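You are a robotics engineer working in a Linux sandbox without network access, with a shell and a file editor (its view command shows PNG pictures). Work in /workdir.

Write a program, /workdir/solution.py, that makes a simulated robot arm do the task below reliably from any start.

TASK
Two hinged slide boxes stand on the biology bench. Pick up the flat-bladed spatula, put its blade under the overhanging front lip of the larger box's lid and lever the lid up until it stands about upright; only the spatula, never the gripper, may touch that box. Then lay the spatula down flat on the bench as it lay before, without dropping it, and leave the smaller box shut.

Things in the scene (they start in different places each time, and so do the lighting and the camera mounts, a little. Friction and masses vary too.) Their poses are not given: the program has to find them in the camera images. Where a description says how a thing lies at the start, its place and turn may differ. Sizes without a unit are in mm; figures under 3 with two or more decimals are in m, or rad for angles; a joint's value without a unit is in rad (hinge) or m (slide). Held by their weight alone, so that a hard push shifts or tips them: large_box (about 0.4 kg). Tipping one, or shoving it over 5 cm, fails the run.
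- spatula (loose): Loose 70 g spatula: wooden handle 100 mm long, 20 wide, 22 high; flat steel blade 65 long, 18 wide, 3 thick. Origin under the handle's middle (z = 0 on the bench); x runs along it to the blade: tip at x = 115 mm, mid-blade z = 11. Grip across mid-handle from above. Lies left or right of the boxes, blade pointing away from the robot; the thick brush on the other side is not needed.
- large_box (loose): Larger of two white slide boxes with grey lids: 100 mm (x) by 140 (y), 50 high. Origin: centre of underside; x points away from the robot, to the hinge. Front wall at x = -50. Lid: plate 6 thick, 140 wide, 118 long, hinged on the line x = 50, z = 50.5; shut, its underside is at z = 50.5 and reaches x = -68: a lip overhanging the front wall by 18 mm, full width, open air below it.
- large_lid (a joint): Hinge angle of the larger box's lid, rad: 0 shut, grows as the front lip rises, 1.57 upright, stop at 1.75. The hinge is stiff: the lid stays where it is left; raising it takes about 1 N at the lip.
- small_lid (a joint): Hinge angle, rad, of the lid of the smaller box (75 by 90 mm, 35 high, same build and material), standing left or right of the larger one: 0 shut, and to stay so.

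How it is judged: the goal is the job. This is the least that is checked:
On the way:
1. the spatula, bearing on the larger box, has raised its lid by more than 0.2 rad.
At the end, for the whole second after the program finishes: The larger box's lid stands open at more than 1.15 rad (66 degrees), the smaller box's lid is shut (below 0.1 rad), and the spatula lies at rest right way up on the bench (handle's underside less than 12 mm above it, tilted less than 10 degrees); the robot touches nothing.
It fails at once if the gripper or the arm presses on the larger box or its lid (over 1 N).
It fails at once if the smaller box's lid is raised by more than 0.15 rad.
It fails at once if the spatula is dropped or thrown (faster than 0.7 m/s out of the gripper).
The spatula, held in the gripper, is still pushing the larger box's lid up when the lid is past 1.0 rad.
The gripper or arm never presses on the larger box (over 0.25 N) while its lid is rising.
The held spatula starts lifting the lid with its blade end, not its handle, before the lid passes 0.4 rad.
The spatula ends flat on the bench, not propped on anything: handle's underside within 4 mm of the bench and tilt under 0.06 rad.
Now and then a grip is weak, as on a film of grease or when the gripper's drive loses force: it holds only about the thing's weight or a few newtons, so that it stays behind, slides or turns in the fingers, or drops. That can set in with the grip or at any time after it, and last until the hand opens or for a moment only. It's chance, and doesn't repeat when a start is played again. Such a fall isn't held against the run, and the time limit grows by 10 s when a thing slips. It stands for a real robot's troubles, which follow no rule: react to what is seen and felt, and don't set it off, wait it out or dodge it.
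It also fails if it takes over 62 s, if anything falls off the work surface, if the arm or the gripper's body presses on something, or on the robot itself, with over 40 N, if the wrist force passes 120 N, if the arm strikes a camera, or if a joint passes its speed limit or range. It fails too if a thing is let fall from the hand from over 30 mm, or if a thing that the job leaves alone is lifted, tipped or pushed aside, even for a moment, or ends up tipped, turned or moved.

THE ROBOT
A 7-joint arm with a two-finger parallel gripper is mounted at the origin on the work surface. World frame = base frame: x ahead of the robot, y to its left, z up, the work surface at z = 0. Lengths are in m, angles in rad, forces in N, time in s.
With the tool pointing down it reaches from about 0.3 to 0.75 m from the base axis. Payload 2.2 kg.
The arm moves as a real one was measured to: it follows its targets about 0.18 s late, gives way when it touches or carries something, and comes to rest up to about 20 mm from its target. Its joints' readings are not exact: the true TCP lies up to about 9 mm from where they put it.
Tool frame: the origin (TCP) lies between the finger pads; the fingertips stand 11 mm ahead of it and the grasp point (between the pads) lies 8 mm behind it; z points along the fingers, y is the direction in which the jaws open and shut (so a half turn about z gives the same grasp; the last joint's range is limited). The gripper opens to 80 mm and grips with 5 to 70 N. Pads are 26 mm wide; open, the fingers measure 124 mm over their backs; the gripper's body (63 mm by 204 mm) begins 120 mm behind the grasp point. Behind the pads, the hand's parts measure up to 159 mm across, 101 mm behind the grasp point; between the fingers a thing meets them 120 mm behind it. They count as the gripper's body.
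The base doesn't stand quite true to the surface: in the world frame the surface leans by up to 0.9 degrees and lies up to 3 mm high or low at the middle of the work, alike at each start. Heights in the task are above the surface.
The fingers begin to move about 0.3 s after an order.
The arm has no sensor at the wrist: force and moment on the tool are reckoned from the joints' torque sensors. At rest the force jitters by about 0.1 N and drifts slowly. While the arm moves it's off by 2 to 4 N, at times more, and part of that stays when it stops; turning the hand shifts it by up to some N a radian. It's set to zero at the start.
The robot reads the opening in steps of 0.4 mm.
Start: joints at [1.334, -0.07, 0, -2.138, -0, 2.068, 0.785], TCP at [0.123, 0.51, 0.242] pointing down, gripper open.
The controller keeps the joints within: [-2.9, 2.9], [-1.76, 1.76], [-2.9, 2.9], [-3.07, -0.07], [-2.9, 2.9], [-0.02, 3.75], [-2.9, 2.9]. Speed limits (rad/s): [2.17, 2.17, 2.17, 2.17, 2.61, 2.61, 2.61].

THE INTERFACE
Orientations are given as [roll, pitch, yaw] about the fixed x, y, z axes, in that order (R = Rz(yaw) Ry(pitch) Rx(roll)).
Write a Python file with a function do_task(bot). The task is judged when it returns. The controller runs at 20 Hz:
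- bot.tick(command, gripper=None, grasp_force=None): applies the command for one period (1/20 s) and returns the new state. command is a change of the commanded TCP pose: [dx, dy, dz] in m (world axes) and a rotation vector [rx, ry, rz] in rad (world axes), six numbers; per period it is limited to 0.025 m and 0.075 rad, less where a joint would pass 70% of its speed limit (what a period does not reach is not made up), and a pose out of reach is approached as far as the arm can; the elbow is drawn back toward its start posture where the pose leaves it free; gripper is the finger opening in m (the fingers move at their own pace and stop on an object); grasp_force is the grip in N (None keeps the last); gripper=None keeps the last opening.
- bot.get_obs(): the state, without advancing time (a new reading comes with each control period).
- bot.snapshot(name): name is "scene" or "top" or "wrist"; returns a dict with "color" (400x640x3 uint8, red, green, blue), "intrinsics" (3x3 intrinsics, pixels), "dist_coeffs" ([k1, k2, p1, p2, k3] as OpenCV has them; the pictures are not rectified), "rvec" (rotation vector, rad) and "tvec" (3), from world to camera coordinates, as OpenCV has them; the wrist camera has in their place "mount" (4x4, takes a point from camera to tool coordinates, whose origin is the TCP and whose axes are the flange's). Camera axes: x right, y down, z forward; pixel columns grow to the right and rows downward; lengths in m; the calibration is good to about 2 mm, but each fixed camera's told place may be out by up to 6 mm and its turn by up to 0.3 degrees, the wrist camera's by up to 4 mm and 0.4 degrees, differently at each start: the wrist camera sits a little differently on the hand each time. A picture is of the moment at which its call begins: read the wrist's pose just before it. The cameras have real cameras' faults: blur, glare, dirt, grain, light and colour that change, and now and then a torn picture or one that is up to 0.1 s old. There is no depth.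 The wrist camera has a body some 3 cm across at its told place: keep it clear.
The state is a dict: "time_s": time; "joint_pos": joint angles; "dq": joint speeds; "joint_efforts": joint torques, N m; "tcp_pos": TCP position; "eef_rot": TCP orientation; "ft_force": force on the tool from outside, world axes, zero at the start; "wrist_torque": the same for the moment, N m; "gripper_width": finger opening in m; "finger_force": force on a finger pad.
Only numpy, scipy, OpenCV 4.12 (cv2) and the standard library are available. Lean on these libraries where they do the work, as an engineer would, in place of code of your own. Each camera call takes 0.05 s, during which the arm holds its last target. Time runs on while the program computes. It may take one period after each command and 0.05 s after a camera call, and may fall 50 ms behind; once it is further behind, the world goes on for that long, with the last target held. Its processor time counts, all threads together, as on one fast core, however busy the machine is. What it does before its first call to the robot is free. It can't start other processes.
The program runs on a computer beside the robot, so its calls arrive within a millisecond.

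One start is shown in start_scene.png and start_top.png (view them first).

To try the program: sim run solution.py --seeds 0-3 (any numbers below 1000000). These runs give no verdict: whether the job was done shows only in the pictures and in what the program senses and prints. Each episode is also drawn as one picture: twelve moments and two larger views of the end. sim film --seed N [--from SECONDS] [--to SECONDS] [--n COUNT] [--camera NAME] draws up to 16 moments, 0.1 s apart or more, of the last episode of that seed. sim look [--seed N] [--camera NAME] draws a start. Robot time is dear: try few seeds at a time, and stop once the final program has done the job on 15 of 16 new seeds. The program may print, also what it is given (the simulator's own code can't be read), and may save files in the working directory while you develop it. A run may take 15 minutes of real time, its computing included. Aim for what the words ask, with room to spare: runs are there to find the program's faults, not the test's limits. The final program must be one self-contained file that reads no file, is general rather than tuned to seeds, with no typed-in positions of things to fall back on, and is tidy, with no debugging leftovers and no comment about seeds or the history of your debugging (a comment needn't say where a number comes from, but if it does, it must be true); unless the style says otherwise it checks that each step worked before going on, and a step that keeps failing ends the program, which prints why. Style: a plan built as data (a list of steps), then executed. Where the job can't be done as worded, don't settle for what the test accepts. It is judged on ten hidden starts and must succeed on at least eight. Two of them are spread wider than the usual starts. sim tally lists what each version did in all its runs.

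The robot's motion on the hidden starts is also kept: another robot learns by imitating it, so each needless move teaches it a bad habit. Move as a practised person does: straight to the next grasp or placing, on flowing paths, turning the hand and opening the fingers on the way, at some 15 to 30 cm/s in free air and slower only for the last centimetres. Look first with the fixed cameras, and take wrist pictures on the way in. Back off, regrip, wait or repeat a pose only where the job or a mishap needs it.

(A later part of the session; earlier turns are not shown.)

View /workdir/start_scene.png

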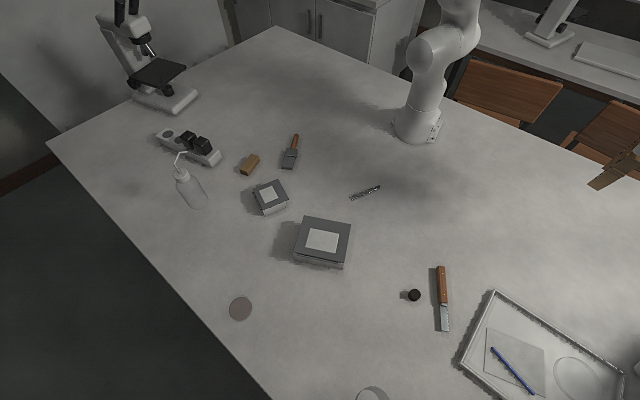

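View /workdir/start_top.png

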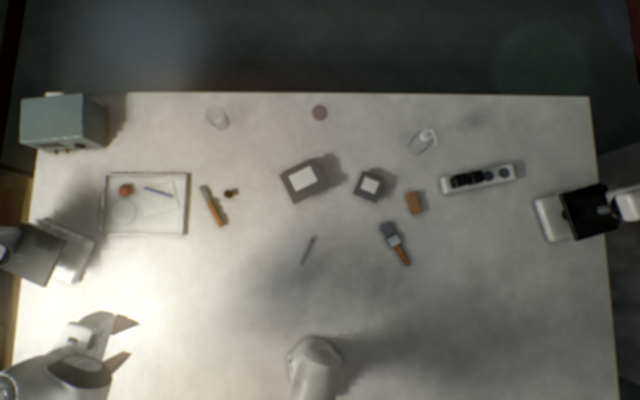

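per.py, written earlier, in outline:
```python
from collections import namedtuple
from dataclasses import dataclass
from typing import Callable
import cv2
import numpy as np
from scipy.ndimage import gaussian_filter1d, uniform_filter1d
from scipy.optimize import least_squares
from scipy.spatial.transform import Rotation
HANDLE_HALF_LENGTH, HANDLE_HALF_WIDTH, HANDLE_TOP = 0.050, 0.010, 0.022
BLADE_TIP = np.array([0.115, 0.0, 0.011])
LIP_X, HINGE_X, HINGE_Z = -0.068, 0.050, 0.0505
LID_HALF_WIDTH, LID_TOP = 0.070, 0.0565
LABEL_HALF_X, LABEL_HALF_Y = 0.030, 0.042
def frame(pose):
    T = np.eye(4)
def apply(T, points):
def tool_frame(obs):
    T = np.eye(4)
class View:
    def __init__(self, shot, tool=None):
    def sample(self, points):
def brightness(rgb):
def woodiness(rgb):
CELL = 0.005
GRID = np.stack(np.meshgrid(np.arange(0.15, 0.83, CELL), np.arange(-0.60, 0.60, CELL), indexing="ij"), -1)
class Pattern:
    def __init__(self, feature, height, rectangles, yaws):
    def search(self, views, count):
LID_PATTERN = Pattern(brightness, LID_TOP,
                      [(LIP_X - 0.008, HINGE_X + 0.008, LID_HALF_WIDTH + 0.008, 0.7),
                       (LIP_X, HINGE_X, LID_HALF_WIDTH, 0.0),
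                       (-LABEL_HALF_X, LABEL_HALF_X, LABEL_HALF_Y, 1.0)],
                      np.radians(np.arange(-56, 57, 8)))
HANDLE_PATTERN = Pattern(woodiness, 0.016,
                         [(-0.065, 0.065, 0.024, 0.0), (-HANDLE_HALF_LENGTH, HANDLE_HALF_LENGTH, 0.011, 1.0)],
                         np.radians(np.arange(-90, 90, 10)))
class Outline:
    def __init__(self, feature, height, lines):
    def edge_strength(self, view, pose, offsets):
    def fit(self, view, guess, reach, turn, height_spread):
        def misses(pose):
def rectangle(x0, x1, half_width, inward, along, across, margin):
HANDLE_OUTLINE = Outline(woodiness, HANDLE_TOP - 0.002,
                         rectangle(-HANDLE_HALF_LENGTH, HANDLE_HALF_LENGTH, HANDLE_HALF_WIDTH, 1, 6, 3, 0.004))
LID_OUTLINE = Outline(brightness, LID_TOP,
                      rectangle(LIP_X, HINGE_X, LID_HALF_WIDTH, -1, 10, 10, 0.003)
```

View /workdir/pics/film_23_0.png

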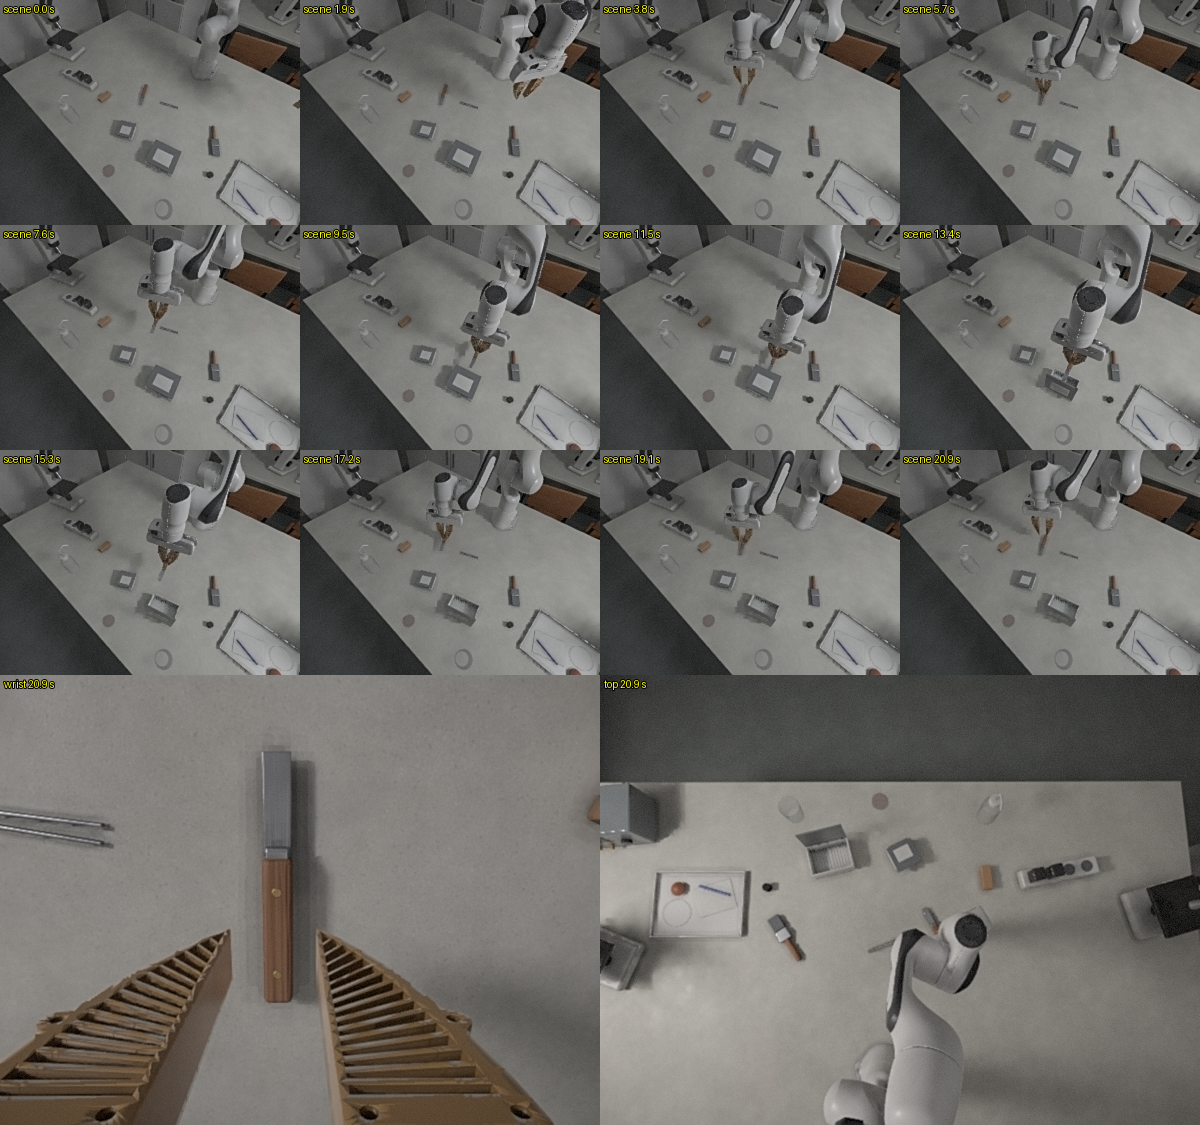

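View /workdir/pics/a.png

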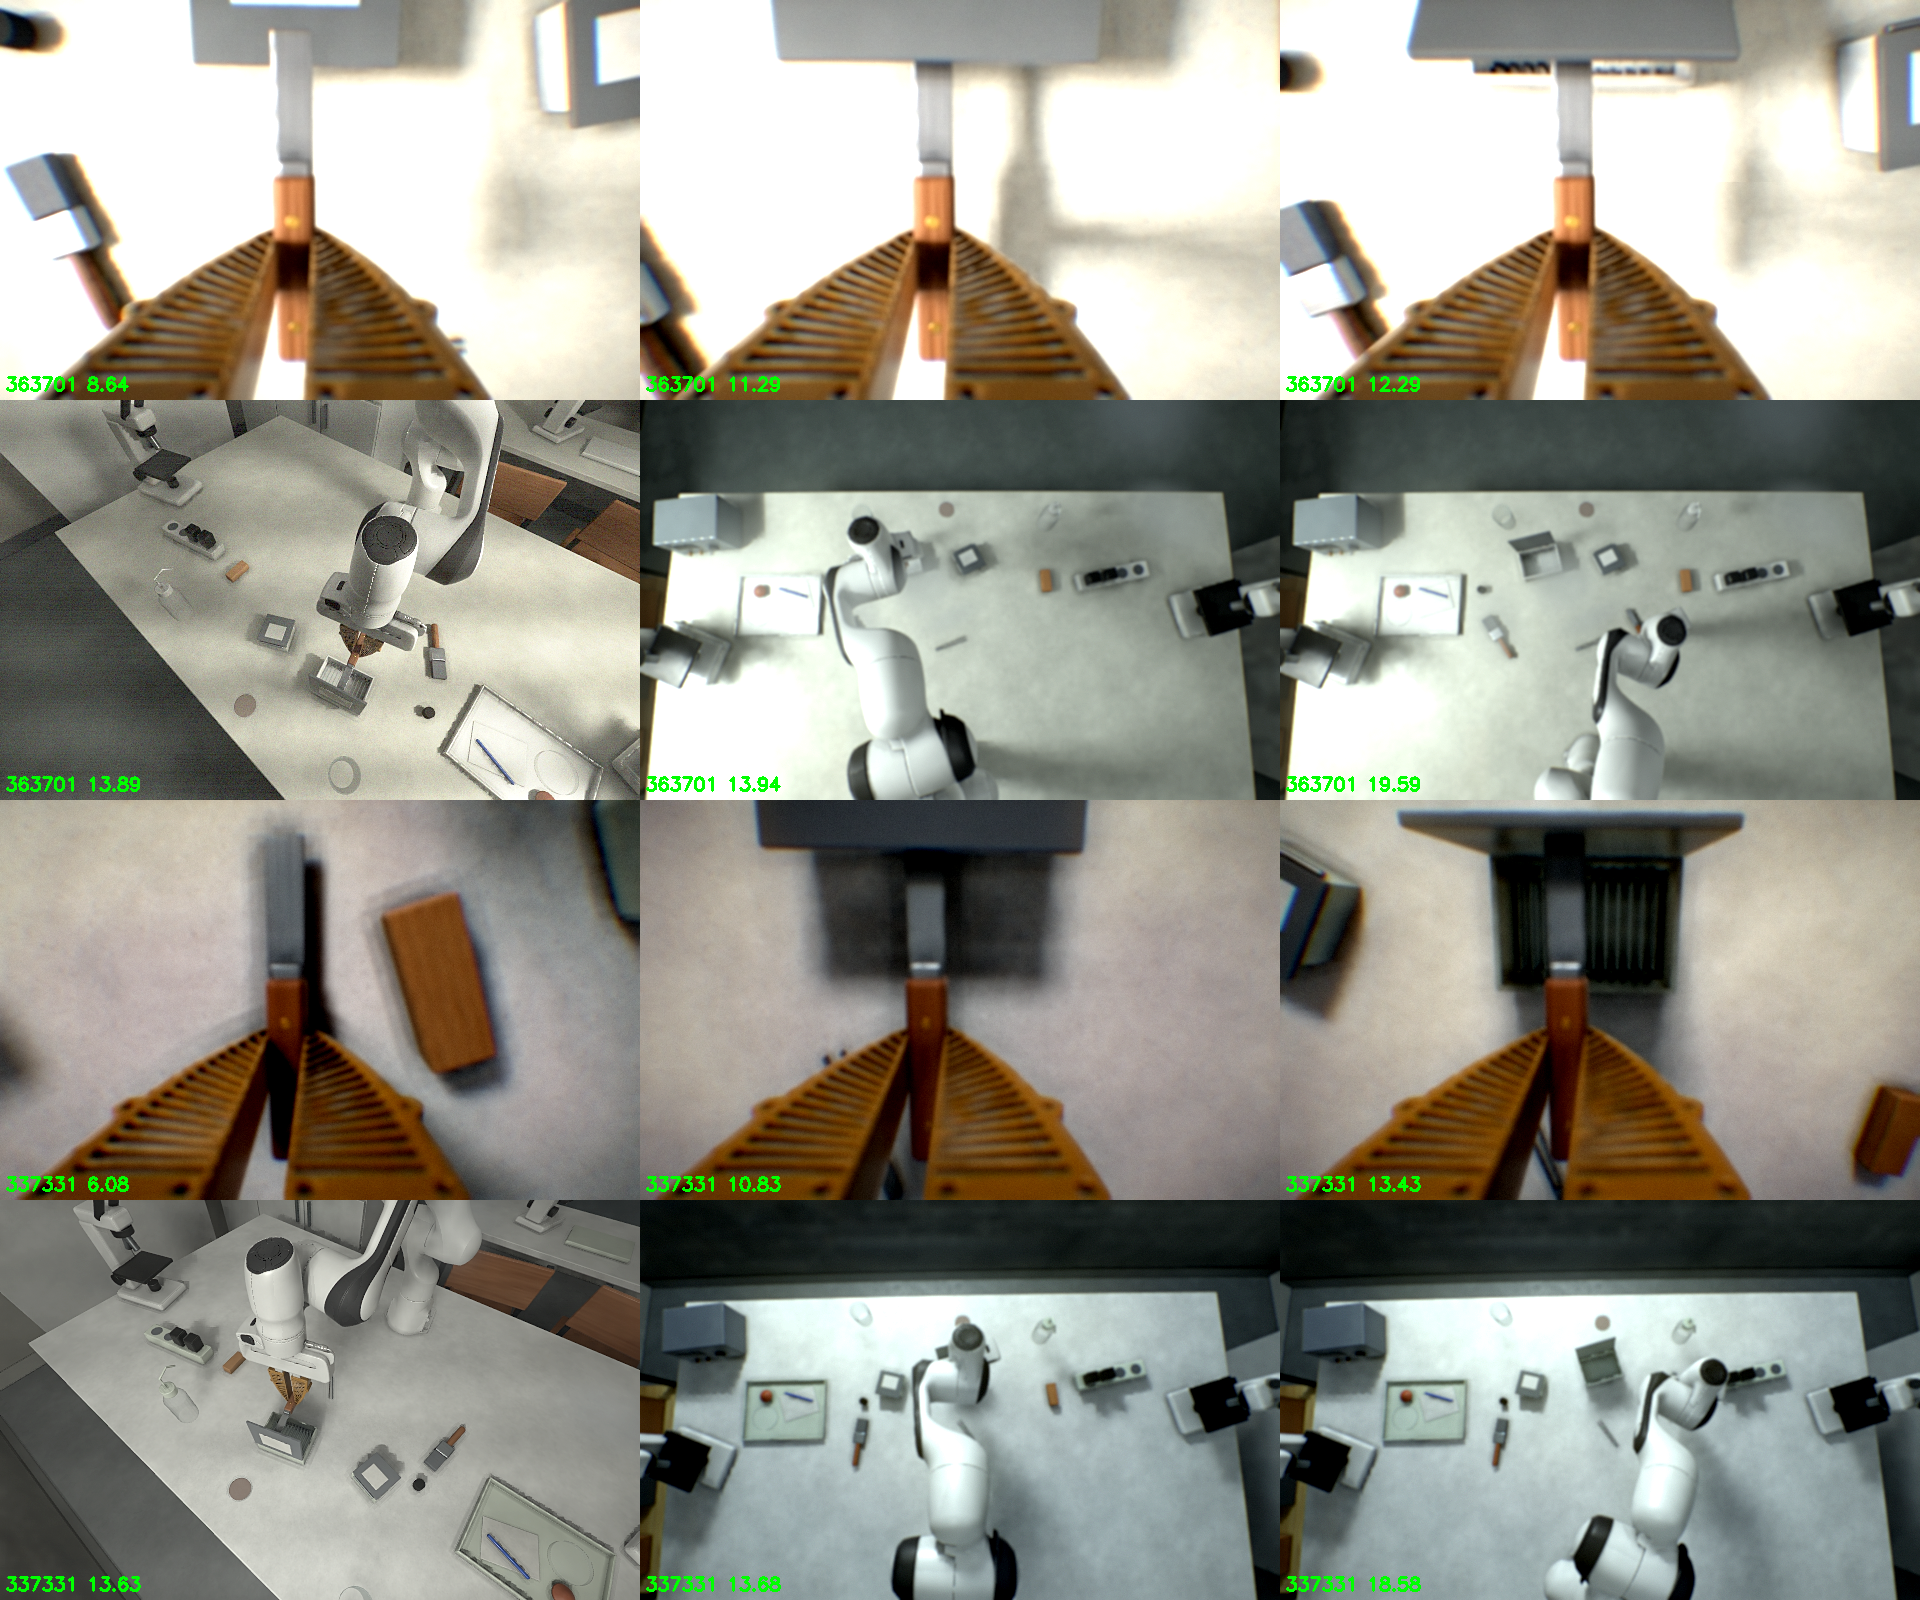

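```bash
cd /workdir; cat p1.py p2.py p3.py > per.py; cat > t4.py <<'E'
from per import *
import pickle
np.set_printoptions(precision=2,suppress=True,linewidth=250)
T=np.eye(4);T[:3,:3]=POINTING_DOWN.as_matrix();T[:3,3]=[-.012,0,.016]
for k in (337331,363701):
  log,pics=pickle.load(open(f'data/r{k}.pkl','rb'))
  for t in (6.1,8,10.8,13.5):
    n,o,p=min([q for q in pics if q[0]=='wrist'],key=lambda q:abs(q[1]['time_s']-t)); v=View(p,tool_frame(o))
    x=np.arange(-.07,-.03,.002); pts=np.stack(np.broadcast_arrays(x,np.linspace(-.003,.004,8)[:,None],.02),-1)
    print(k,t,v.white);print((v.sample(apply(v.tool@T,pts)).mean(0)*v.white).T.round())
  P=np.array([o['tcp_pos'] for _,_,o in log]);t=np.array([o['time_s'] for _,_,o in log])
  print((np.linalg.norm(np.diff(P,axis=0),axis=1)/np.diff(t)))
E
python3 t4.py
```

```text
337331 6.1 [90. 89. 87.]
[[45. 55. 61. 63. 60. 50. 44. 44. 51. 54. 53. 54. 57. 54. 51. 52. 52. 49. 47. 46. 45.]
 [17. 21. 27. 34. 38. 33. 25. 19. 25. 30. 29. 28. 30. 29. 25. 26. 28. 25. 23. 22. 23.]
 [ 0.  0.  0.  1.  5.  9.  5.  3.  3.  4.  4.  2.  1.  2.  1.  0.  1.  1.  0.  0.  0.]]
337331 8 [89. 84. 81.]
[[55. 61. 66. 67. 62. 56. 53. 56. 62. 62. 60. 59. 59. 60. 59. 58. 56. 55. 54. 51. 49.]
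 [24. 27. 32. 36. 36. 33. 29. 28. 35. 38. 35. 32. 30. 30. 30. 29. 29. 28. 27. 26. 24.]
 [ 0.  0.  0.  0.  2.  4.  4.  3.  5.  9.  8.  5.  2.  1.  2.  1.  1.  2.  0.  0.  1.]]
337331 10.8 [104.  98.  95.]
[[65. 72. 74. 75. 70. 62. 62. 67. 71. 73. 70. 71. 71. 72. 72. 74. 75. 75. 75. 72. 69.]
 [33. 38. 41. 46. 45. 39. 36. 38. 43. 47. 44. 43. 42. 43. 41. 42. 42. 42. 42. 42. 39.]
 [ 0.  0.  0.  1.  7.  9.  8.  6.  7. 14. 13. 12. 10. 11.  9.  8.  8.  9.  9.  8.  5.]]
337331 13.5 [98. 94. 89.]
[[65. 70. 75. 73. 69. 62. 63. 68. 71. 72. 70. 69. 69. 68. 68. 69. 71. 72. 72. 69. 66.]
 [32. 35. 40. 44. 43. 37. 37. 39. 44. 46. 43. 42. 40. 39. 37. 38. 38. 40. 41. 39. 37.]
 [ 0.  0.  0.  1.  6.  5.  6.  6.  8. 14. 12. 11.  9.  7.  6.  5.  5.  7.  7.  7.  5.]]
[0.   0.   0.   0.01 0.03 0.07 0.11 0.16 0.21 0.24 0.27 0.3  0.31 0.31 0.31 0.3  0.29 0.29 0.28 0.28 0.27 0.27 0.27 0.28 0.28 0.28 0.28 0.28 0.27 0.27 0.27 0.27 0.27 0.27 0.27 0.28 0.28 0.27 0.27 0.27 0.26 0.26 0.26 0.26 0.26 0.26 0.27 0.28 0.29
 0.3  0.31 0.3  0.29 0.29 0.28 0.28 0.28 0.28 0.28 0.28 0.28 0.28 0.29 0.29 0.28 0.27 0.24 0.2  0.18 0.15 0.13 0.11 0.1  0.09 0.1  0.1  0.1  0.1  0.1  0.1  0.11 0.11 0.1  0.1  0.09 0.08 0.08 0.07 0.06 0.06 0.05 0.05 0.04 0.04 0.03 0.02 0.01 0.01
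 0.01 0.01 0.01 0.   0.01 0.01 0.01 0.01 0.01 0.   0.   0.   0.   0.   0.   0.02 0.03 0.04 0.08 0.11 0.12 0.16 0.17 0.17 0.18 0.17 0.16 0.17 0.17 0.16 0.19 0.21 0.21 0.23 0.23 0.21 0.21 0.21 0.18 0.17 0.14 0.12 0.11 0.11 0.09 0.09 0.09 0.09 0.09
 0.08 0.08 0.08 0.08 0.08 0.09 0.09 0.08 0.09 0.08 0.08 0.07 0.07 0.06 0.04 0.03 0.02 0.01 0.   0.   0.   0.   0.   0.   0.01 0.02 0.04 0.05 0.05 0.06 0.06 0.05 0.04 0.03 0.03 0.04 0.03 0.03 0.05 0.07 0.07 0.09 0.09 0.09 0.09 0.08 0.07 0.07 0.07
 0.06 0.06 0.07 0.06 0.07 0.07 0.07 0.07 0.07 0.07 0.07 0.07 0.06 0.07 0.07 0.07 0.07 0.07 0.06 0.06 0.05 0.04 0.03 0.01 0.   0.   0.   0.   0.   0.   0.03 0.06 0.09 0.14 0.16 0.16 0.19 0.2  0.19 0.21 0.21 0.2  0.22 0.21 0.19 0.2  0.2  0.18 0.18
 0.18 0.17 0.17 0.16 0.15 0.15 0.14 0.13 0.13 0.12 0.11 0.1  0.09 0.08 0.07 0.06 0.05 0.04 0.03 0.03 0.03 0.03 0.02 0.02 0.01 0.01 0.01 0.   0.   0.   0.   0.   0.   0.01 0.01 0.   0.   0.   0.   0.   0.01 0.02 0.04 0.06 0.08 0.11 0.13 0.16 0.18
 0.18 0.18 0.17 0.14 0.11]
363701 6.1 [256. 256. 256.]
[[255. 255. 255. 255. 255. 255. 255. 255. 252. 210. 199. 204. 206. 207. 205. 206. 206. 201. 202. 213. 220.]
 [255. 255. 255. 255. 255. 255. 255. 255. 252. 184. 130. 127. 128. 128. 127. 128. 127. 127. 134. 147. 159.]
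 [254. 254. 254. 254. 254. 254. 253. 250. 246. 193. 110.  77.  74.  74.  73.  74.  73.  71.  68.  67.  75.]]
363701 8 [256. 256. 241.]
[[255. 255. 255. 255. 255. 255. 255. 255. 246. 199. 192. 196. 197. 198. 198. 199. 198. 192. 188. 199. 211.]
 [255. 255. 255. 255. 255. 255. 255. 255. 247. 165. 124. 120. 121. 122. 122. 122. 122. 120. 122. 135. 148.]
 [249. 251. 252. 252. 252. 252. 250. 252. 247. 175. 101.  72.  68.  70.  70.  70.  71.  69.  62.  59.  67.]]
363701 10.8 [256. 256. 241.]
[[255. 255. 255. 255. 255. 255. 255. 255. 255. 235. 216. 220. 221. 222. 223. 221. 221. 216. 207. 218. 228.]
 [255. 255. 255. 255. 255. 255. 255. 255. 255. 204. 145. 138. 139. 140. 140. 140. 140. 139. 138. 151. 162.]
 [255. 255. 255. 255. 255. 255. 255. 255. 255. 214. 125.  87.  83.  83.  84.  83.  83.  83.  74.  69.  76.]]
363701 13.5 [256. 256. 245.]
[[255. 255. 255. 255. 255. 255. 255. 255. 255. 249. 230. 233. 234. 235. 236. 236. 236. 231. 227. 238. 240.]
 [255. 255. 255. 255. 255. 255. 255. 255. 255. 218. 157. 148. 149. 149. 150. 150. 151. 150. 152. 167. 177.]
 [255. 255. 255. 255. 255. 255. 255. 255. 255. 229. 138.  97.  91.  91.  91.  92.  92.  90.  84.  81.  86.]]
[0.   0.   0.   0.01 0.03 0.07 0.11 0.15 0.2  0.24 0.28 0.3  0.31 0.32 0.31 0.3  0.3  0.29 0.28 0.28 0.27 0.27 0.27 0.27 0.27 0.28 0.28 0.28 0.28 0.28 0.28 0.28 0.28 0.28 0.28 0.28 0.28 0.28 0.28 0.28 0.27 0.27 0.27 0.27 0.27 0.26 0.26 0.26 0.26
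 0.26 0.26 0.26 0.27 0.28 0.29 0.29 0.27 0.22 0.18 0.15 0.14 0.13 0.13 0.13 0.12 0.13 0.13 0.11 0.11 0.1  0.1  0.1  0.1  0.1  0.09 0.08 0.07 0.06 0.05 0.04 0.03 0.03 0.03 0.02 0.02 0.01 0.01 0.01 0.01 0.01 0.   0.   0.   0.   0.   0.   0.   0.
 0.   0.   0.   0.   0.   0.01 0.02 0.03 0.05 0.08 0.11 0.12 0.15 0.17 0.17 0.18 0.17 0.16 0.17 0.17 0.16 0.18 0.19 0.19 0.2  0.2  0.19 0.2  0.19 0.19 0.21 0.21 0.2  0.22 0.21 0.2  0.22 0.22 0.21 0.22 0.2  0.18 0.16 0.13 0.11 0.09 0.08 0.07 0.08
 0.08 0.08 0.09 0.09 0.09 0.09 0.09 0.08 0.08 0.08 0.07 0.07 0.07 0.06 0.05 0.04 0.03 0.01 0.   0.   0.   0.   0.   0.   0.   0.   0.01 0.03 0.05 0.05 0.06 0.06 0.05 0.03 0.03 0.03 0.04 0.04 0.03 0.04 0.06 0.07 0.08 0.09 0.09 0.09 0.08 0.07 0.07
 0.07 0.06 0.07 0.07 0.07 0.07 0.07 0.07 0.07 0.07 0.06 0.07 0.07 0.07 0.07 0.07 0.07 0.07 0.07 0.06 0.06 0.05 0.04 0.03 0.02 0.   0.   0.   0.   0.   0.   0.03 0.07 0.09 0.13 0.15 0.15 0.18 0.19 0.19 0.22 0.23 0.22 0.24 0.23 0.21 0.22 0.2  0.19
 0.2  0.19 0.18 0.2  0.2  0.19 0.21 0.21 0.2  0.22 0.21 0.19 0.19 0.17 0.14 0.13 0.11 0.1  0.12 0.13 0.13 0.14 0.14 0.13 0.12 0.1  0.08 0.06 0.05 0.04 0.04 0.03 0.03 0.03 0.02 0.02 0.01 0.01 0.01 0.   0.   0.   0.   0.   0.   0.01 0.   0.   0.
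 0.   0.   0.   0.01 0.02 0.04 0.05 0.07 0.1  0.13 0.16 0.18 0.19 0.18 0.17 0.15 0.12]
```

```bash
cd /workdir; cat > t5.py <<'E'
from per import *
import pickle,time
np.set_printoptions(precision=2,suppress=True,linewidth=250)
def scores(view,box,angles):
    r,y=np.meshgrid(np.arange(0.01,0.116,0.004),np.arange(-0.082,0.083,0.004))
    keep=(np.abs(y)>0.016); r,y=r[keep],y[keep]
    out=[]
    for a in angles:
        out_,up=np.array([-np.cos(a),0,np.sin(a)]),np.array([np.sin(a),0,np.cos(a)])
        hinge=np.array([HINGE_X,0,HINGE_Z])
        top=(apply(np.linalg.inv(frame(box)),view.eye)-hinge)@up>0
        pts=hinge+r[:,None]*out_+y[:,None]*[0,1,0]+up*(0.006 if top else 0)
        look=(np.abs(y)>LID_HALF_WIDTH)|(top&(np.abs(y)<LABEL_HALF_Y)&(np.abs(r-HINGE_X)<LABEL_HALF_X))
        s=brightness(view.sample(apply(frame(box),pts))); ok=np.isfinite(s)
        out.append(np.corrcoef(s[ok],look[ok])[0,1] if ok.mean()>.1 else 0)
    return np.array(out)
A=np.arange(0,1.76,.1)
for k,box in ((337331,[.6588,-.0309,.004,.283]),(363701,[.673,.175,.003,.235])):
  log,pics=pickle.load(open(f'data/r{k}.pkl','rb'));box=np.array(box)
  for n,o,p in pics:
    if n=='wrist' and 11<o['time_s']<14.5 or n!='wrist':
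        v=View(p,tool_frame(o) if n=='wrist' else None)
        if n!='wrist' and o['time_s']<1: B={**globals().get('B',{}),n:LID_OUTLINE.fit(v,box*[1,1,0,1],.015,.1,1e-4)[0]}
        s=scores(v,box if n=='wrist' else B[n],A); print(n,round(o['time_s'],2),A[s.argmax()].round(1),s)
E
python3 t5.py
```

```text
scene 0.0 0.0 [ 0.84  0.73  0.64  0.56  0.49  0.43  0.38  0.33  0.26  0.19  0.1   0.02 -0.09 -0.14 -0.2  -0.26 -0.33 -0.2 ]
top 0.05 0.0 [0.91 0.9  0.88 0.84 0.78 0.7  0.59 0.51 0.43 0.31 0.17 0.26 0.43 0.84 0.36 0.2  0.15 0.15]
wrist 11.03 0.0 [0.91 0.87 0.74 0.   0.   0.   0.   0.   0.   0.   0.   0.   0.   0.   0.   0.   0.   0.  ]
wrist 11.23 0.1 [0.91 0.91 0.77 0.66 0.   0.   0.   0.   0.   0.   0.   0.   0.   0.   0.   0.   0.   0.  ]
wrist 11.43 0.2 [0.7  0.88 0.91 0.77 0.64 0.   0.   0.   0.   0.   0.   0.   0.   0.   0.   0.   0.   0.  ]
wrist 11.63 0.4 [0.21 0.24 0.35 0.57 0.66 0.53 0.   0.   0.   0.   0.   0.   0.   0.   0.   0.   0.   0.  ]
wrist 11.83 0.5 [0.35 0.3  0.26 0.26 0.42 0.81 0.78 0.   0.   0.   0.   0.   0.   0.   0.   0.   0.   0.  ]
wrist 12.03 0.7 [0.51 0.47 0.41 0.36 0.35 0.37 0.84 0.86 0.   0.   0.   0.   0.   0.   0.   0.   0.   0.  ]
wrist 12.23 0.8 [0.4  0.39 0.4  0.45 0.42 0.4  0.38 0.56 0.9  0.   0.   0.   0.   0.   0.   0.   0.   0.  ]
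wrist 12.43 0.9 [0.37 0.34 0.33 0.33 0.32 0.33 0.4  0.37 0.42 0.95 0.   0.   0.   0.   0.   0.   0.   0.  ]
wrist 12.63 1.1 [0.35 0.31 0.31 0.29 0.27 0.25 0.23 0.23 0.32 0.39 0.57 0.66 0.   0.   0.   0.   0.   0.  ]
wrist 12.83 1.1 [0.33 0.29 0.24 0.22 0.2  0.17 0.14 0.14 0.13 0.2  0.37 0.52 0.19 0.   0.   0.   0.   0.  ]
wrist 13.03 0.0 [ 0.48  0.42  0.36  0.32  0.29  0.24  0.19  0.13  0.06  0.01  0.01  0.04  0.19  0.11 -0.43 -0.44 -0.46 -0.46]
wrist 13.23 1.4 [ 0.5   0.44  0.4   0.36  0.33  0.29  0.25  0.21  0.14  0.07  0.02 -0.    0.05  0.12  0.63  0.21  0.09  0.05]
wrist 13.43 1.5 [0.52 0.46 0.41 0.37 0.34 0.31 0.28 0.25 0.19 0.13 0.07 0.01 0.02 0.09 0.21 0.78 0.46 0.27]
wrist 13.58 1.6 [0.52 0.46 0.41 0.38 0.35 0.32 0.29 0.25 0.2  0.14 0.09 0.03 0.02 0.1  0.17 0.72 0.77 0.35]
scene 13.63 1.5 [ 0.15  0.09  0.04 -0.   -0.04 -0.06 -0.08 -0.07 -0.06 -0.04 -0.01  0.03  0.05  0.11  0.21  0.45  0.39  0.03]
top 13.68 1.3 [-0.03 -0.03 -0.03 -0.03 -0.03 -0.03 -0.03 -0.01  0.01  0.04  0.08  0.15  0.32  0.51  0.41  0.39  0.4   0.31]
wrist 13.88 1.6 [0.52 0.46 0.41 0.37 0.34 0.31 0.29 0.25 0.2  0.15 0.09 0.03 0.02 0.09 0.17 0.7  0.8  0.37]
wrist 14.08 1.6 [0.52 0.46 0.41 0.37 0.34 0.31 0.29 0.25 0.21 0.15 0.09 0.03 0.02 0.1  0.17 0.71 0.8  0.37]
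wrist 14.28 1.6 [0.51 0.45 0.4  0.37 0.34 0.31 0.27 0.23 0.17 0.11 0.05 0.01 0.04 0.07 0.24 0.75 0.84 0.7 ]
wrist 14.48 0.0 [ 0.47  0.43  0.39  0.35  0.3   0.24  0.19  0.13  0.06 -0.01 -0.05  0.01  0.21  0.    0.    0.    0.    0.  ]
scene 18.53 1.5 [ 0.15  0.07  0.01 -0.04 -0.07 -0.09 -0.1  -0.09 -0.07 -0.04 -0.01  0.03  0.05  0.12  0.22  0.47  0.4   0.03]
top 18.58 1.5 [0.49 0.48 0.47 0.47 0.46 0.43 0.4  0.38 0.37 0.37 0.41 0.44 0.41 0.83 0.86 0.9  0.89 0.6 ]
scene 0.0 0.0 [0.74 0.73 0.7  0.7  0.7  0.71 0.69 0.65 0.59 0.54 0.47 0.38 0.35 0.3  0.22 0.11 0.24 0.07]
top 0.05 0.1 [0.71 0.71 0.68 0.63 0.57 0.48 0.4  0.33 0.23 0.09 0.04 0.24 0.24 0.61 0.37 0.29 0.23 0.19]
wrist 11.09 0.1 [0.38 0.44 0.   0.   0.   0.   0.   0.   0.   0.   0.   0.   0.   0.   0.   0.   0.   0.  ]
wrist 11.29 0.1 [0.45 0.51 0.4  0.   0.   0.   0.   0.   0.   0.   0.   0.   0.   0.   0.   0.   0.   0.  ]
wrist 11.49 0.2 [0.43 0.47 0.47 0.37 0.   0.   0.   0.   0.   0.   0.   0.   0.   0.   0.   0.   0.   0.  ]
wrist 11.69 0.2 [0.36 0.46 0.52 0.49 0.41 0.   0.   0.   0.   0.   0.   0.   0.   0.   0.   0.   0.   0.  ]
wrist 11.89 0.3 [-0.14  0.06  0.44  0.63  0.61  0.54  0.    0.    0.    0.    0.    0.    0.    0.    0.    0.    0.    0.  ]
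wrist 12.09 0.5 [-0.23 -0.21 -0.16  0.06  0.58  0.77  0.63  0.    0.    0.    0.    0.    0.    0.    0.    0.    0.    0.  ]
wrist 12.29 0.6 [-0.19 -0.21 -0.16 -0.12  0.    0.32  0.74  0.69  0.    0.    0.    0.    0.    0.    0.    0.    0.    0.  ]
wrist 12.49 0.8 [-0.21 -0.22 -0.21 -0.19 -0.18 -0.07  0.05  0.68  0.79  0.    0.    0.    0.    0.    0.    0.    0.    0.  ]
wrist 12.69 0.9 [-0.14 -0.11 -0.14 -0.15 -0.14 -0.16 -0.19 -0.14  0.24  0.81  0.    0.    0.    0.    0.    0.    0.    0.  ]
wrist 12.89 1.0 [-0.06 -0.04 -0.08 -0.07 -0.08 -0.05 -0.07 -0.15 -0.16 -0.06  0.68  0.    0.    0.    0.    0.    0.    0.  ]
wrist 13.09 1.1 [ 0.05  0.05  0.04  0.02  0.01  0.01 -0.   -0.05 -0.07 -0.1  -0.04  0.49  0.39  0.    0.    0.    0.    0.  ]
wrist 13.29 1.3 [ 0.15  0.14  0.13  0.11  0.09  0.07  0.06  0.05 -0.01 -0.06 -0.12 -0.14  0.13  0.32  0.27  0.25  0.25  0.26]
wrist 13.49 1.4 [ 0.17  0.17  0.17  0.16  0.15  0.13  0.11  0.08  0.04 -0.01 -0.04 -0.07 -0.02 -0.01  0.41  0.17  0.11  0.1 ]
wrist 13.69 1.5 [ 0.17  0.17  0.16  0.15  0.14  0.14  0.11  0.08  0.06 -0.01 -0.03 -0.03 -0.03  0.29  0.22  0.69  0.34  0.17]
wrist 13.84 1.6 [ 0.17  0.17  0.17  0.15  0.14  0.14  0.12  0.09  0.06 -0.   -0.03 -0.04 -0.04  0.27  0.27  0.57  0.57  0.19]
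scene 13.89 1.6 [0.12 0.09 0.07 0.06 0.07 0.08 0.12 0.17 0.21 0.25 0.28 0.22 0.14 0.1  0.09 0.38 0.55 0.44]
top 13.94 1.5 [-0.12 -0.13 -0.14 -0.14 -0.14 -0.11 -0.05  0.06  0.11  0.07  0.04  0.01  0.06  0.49  0.58  0.66  0.53  0.25]
wrist 14.14 1.6 [ 0.17  0.17  0.17  0.15  0.15  0.14  0.12  0.09  0.06  0.   -0.03 -0.03 -0.03  0.27  0.27  0.54  0.61  0.19]
wrist 14.34 1.6 [ 0.17  0.17  0.17  0.15  0.15  0.14  0.12  0.09  0.06  0.   -0.03 -0.03 -0.04  0.27  0.28  0.55  0.6   0.19]
scene 19.54 1.6 [0.11 0.08 0.07 0.06 0.06 0.07 0.11 0.16 0.2  0.24 0.27 0.2  0.12 0.07 0.06 0.36 0.54 0.44]
top 19.59 1.5 [ 0.13  0.1   0.08  0.06  0.04  0.01 -0.01 -0.02  0.    0.11  0.3   0.22  0.3   0.75  0.87  0.93  0.89  0.58]
```

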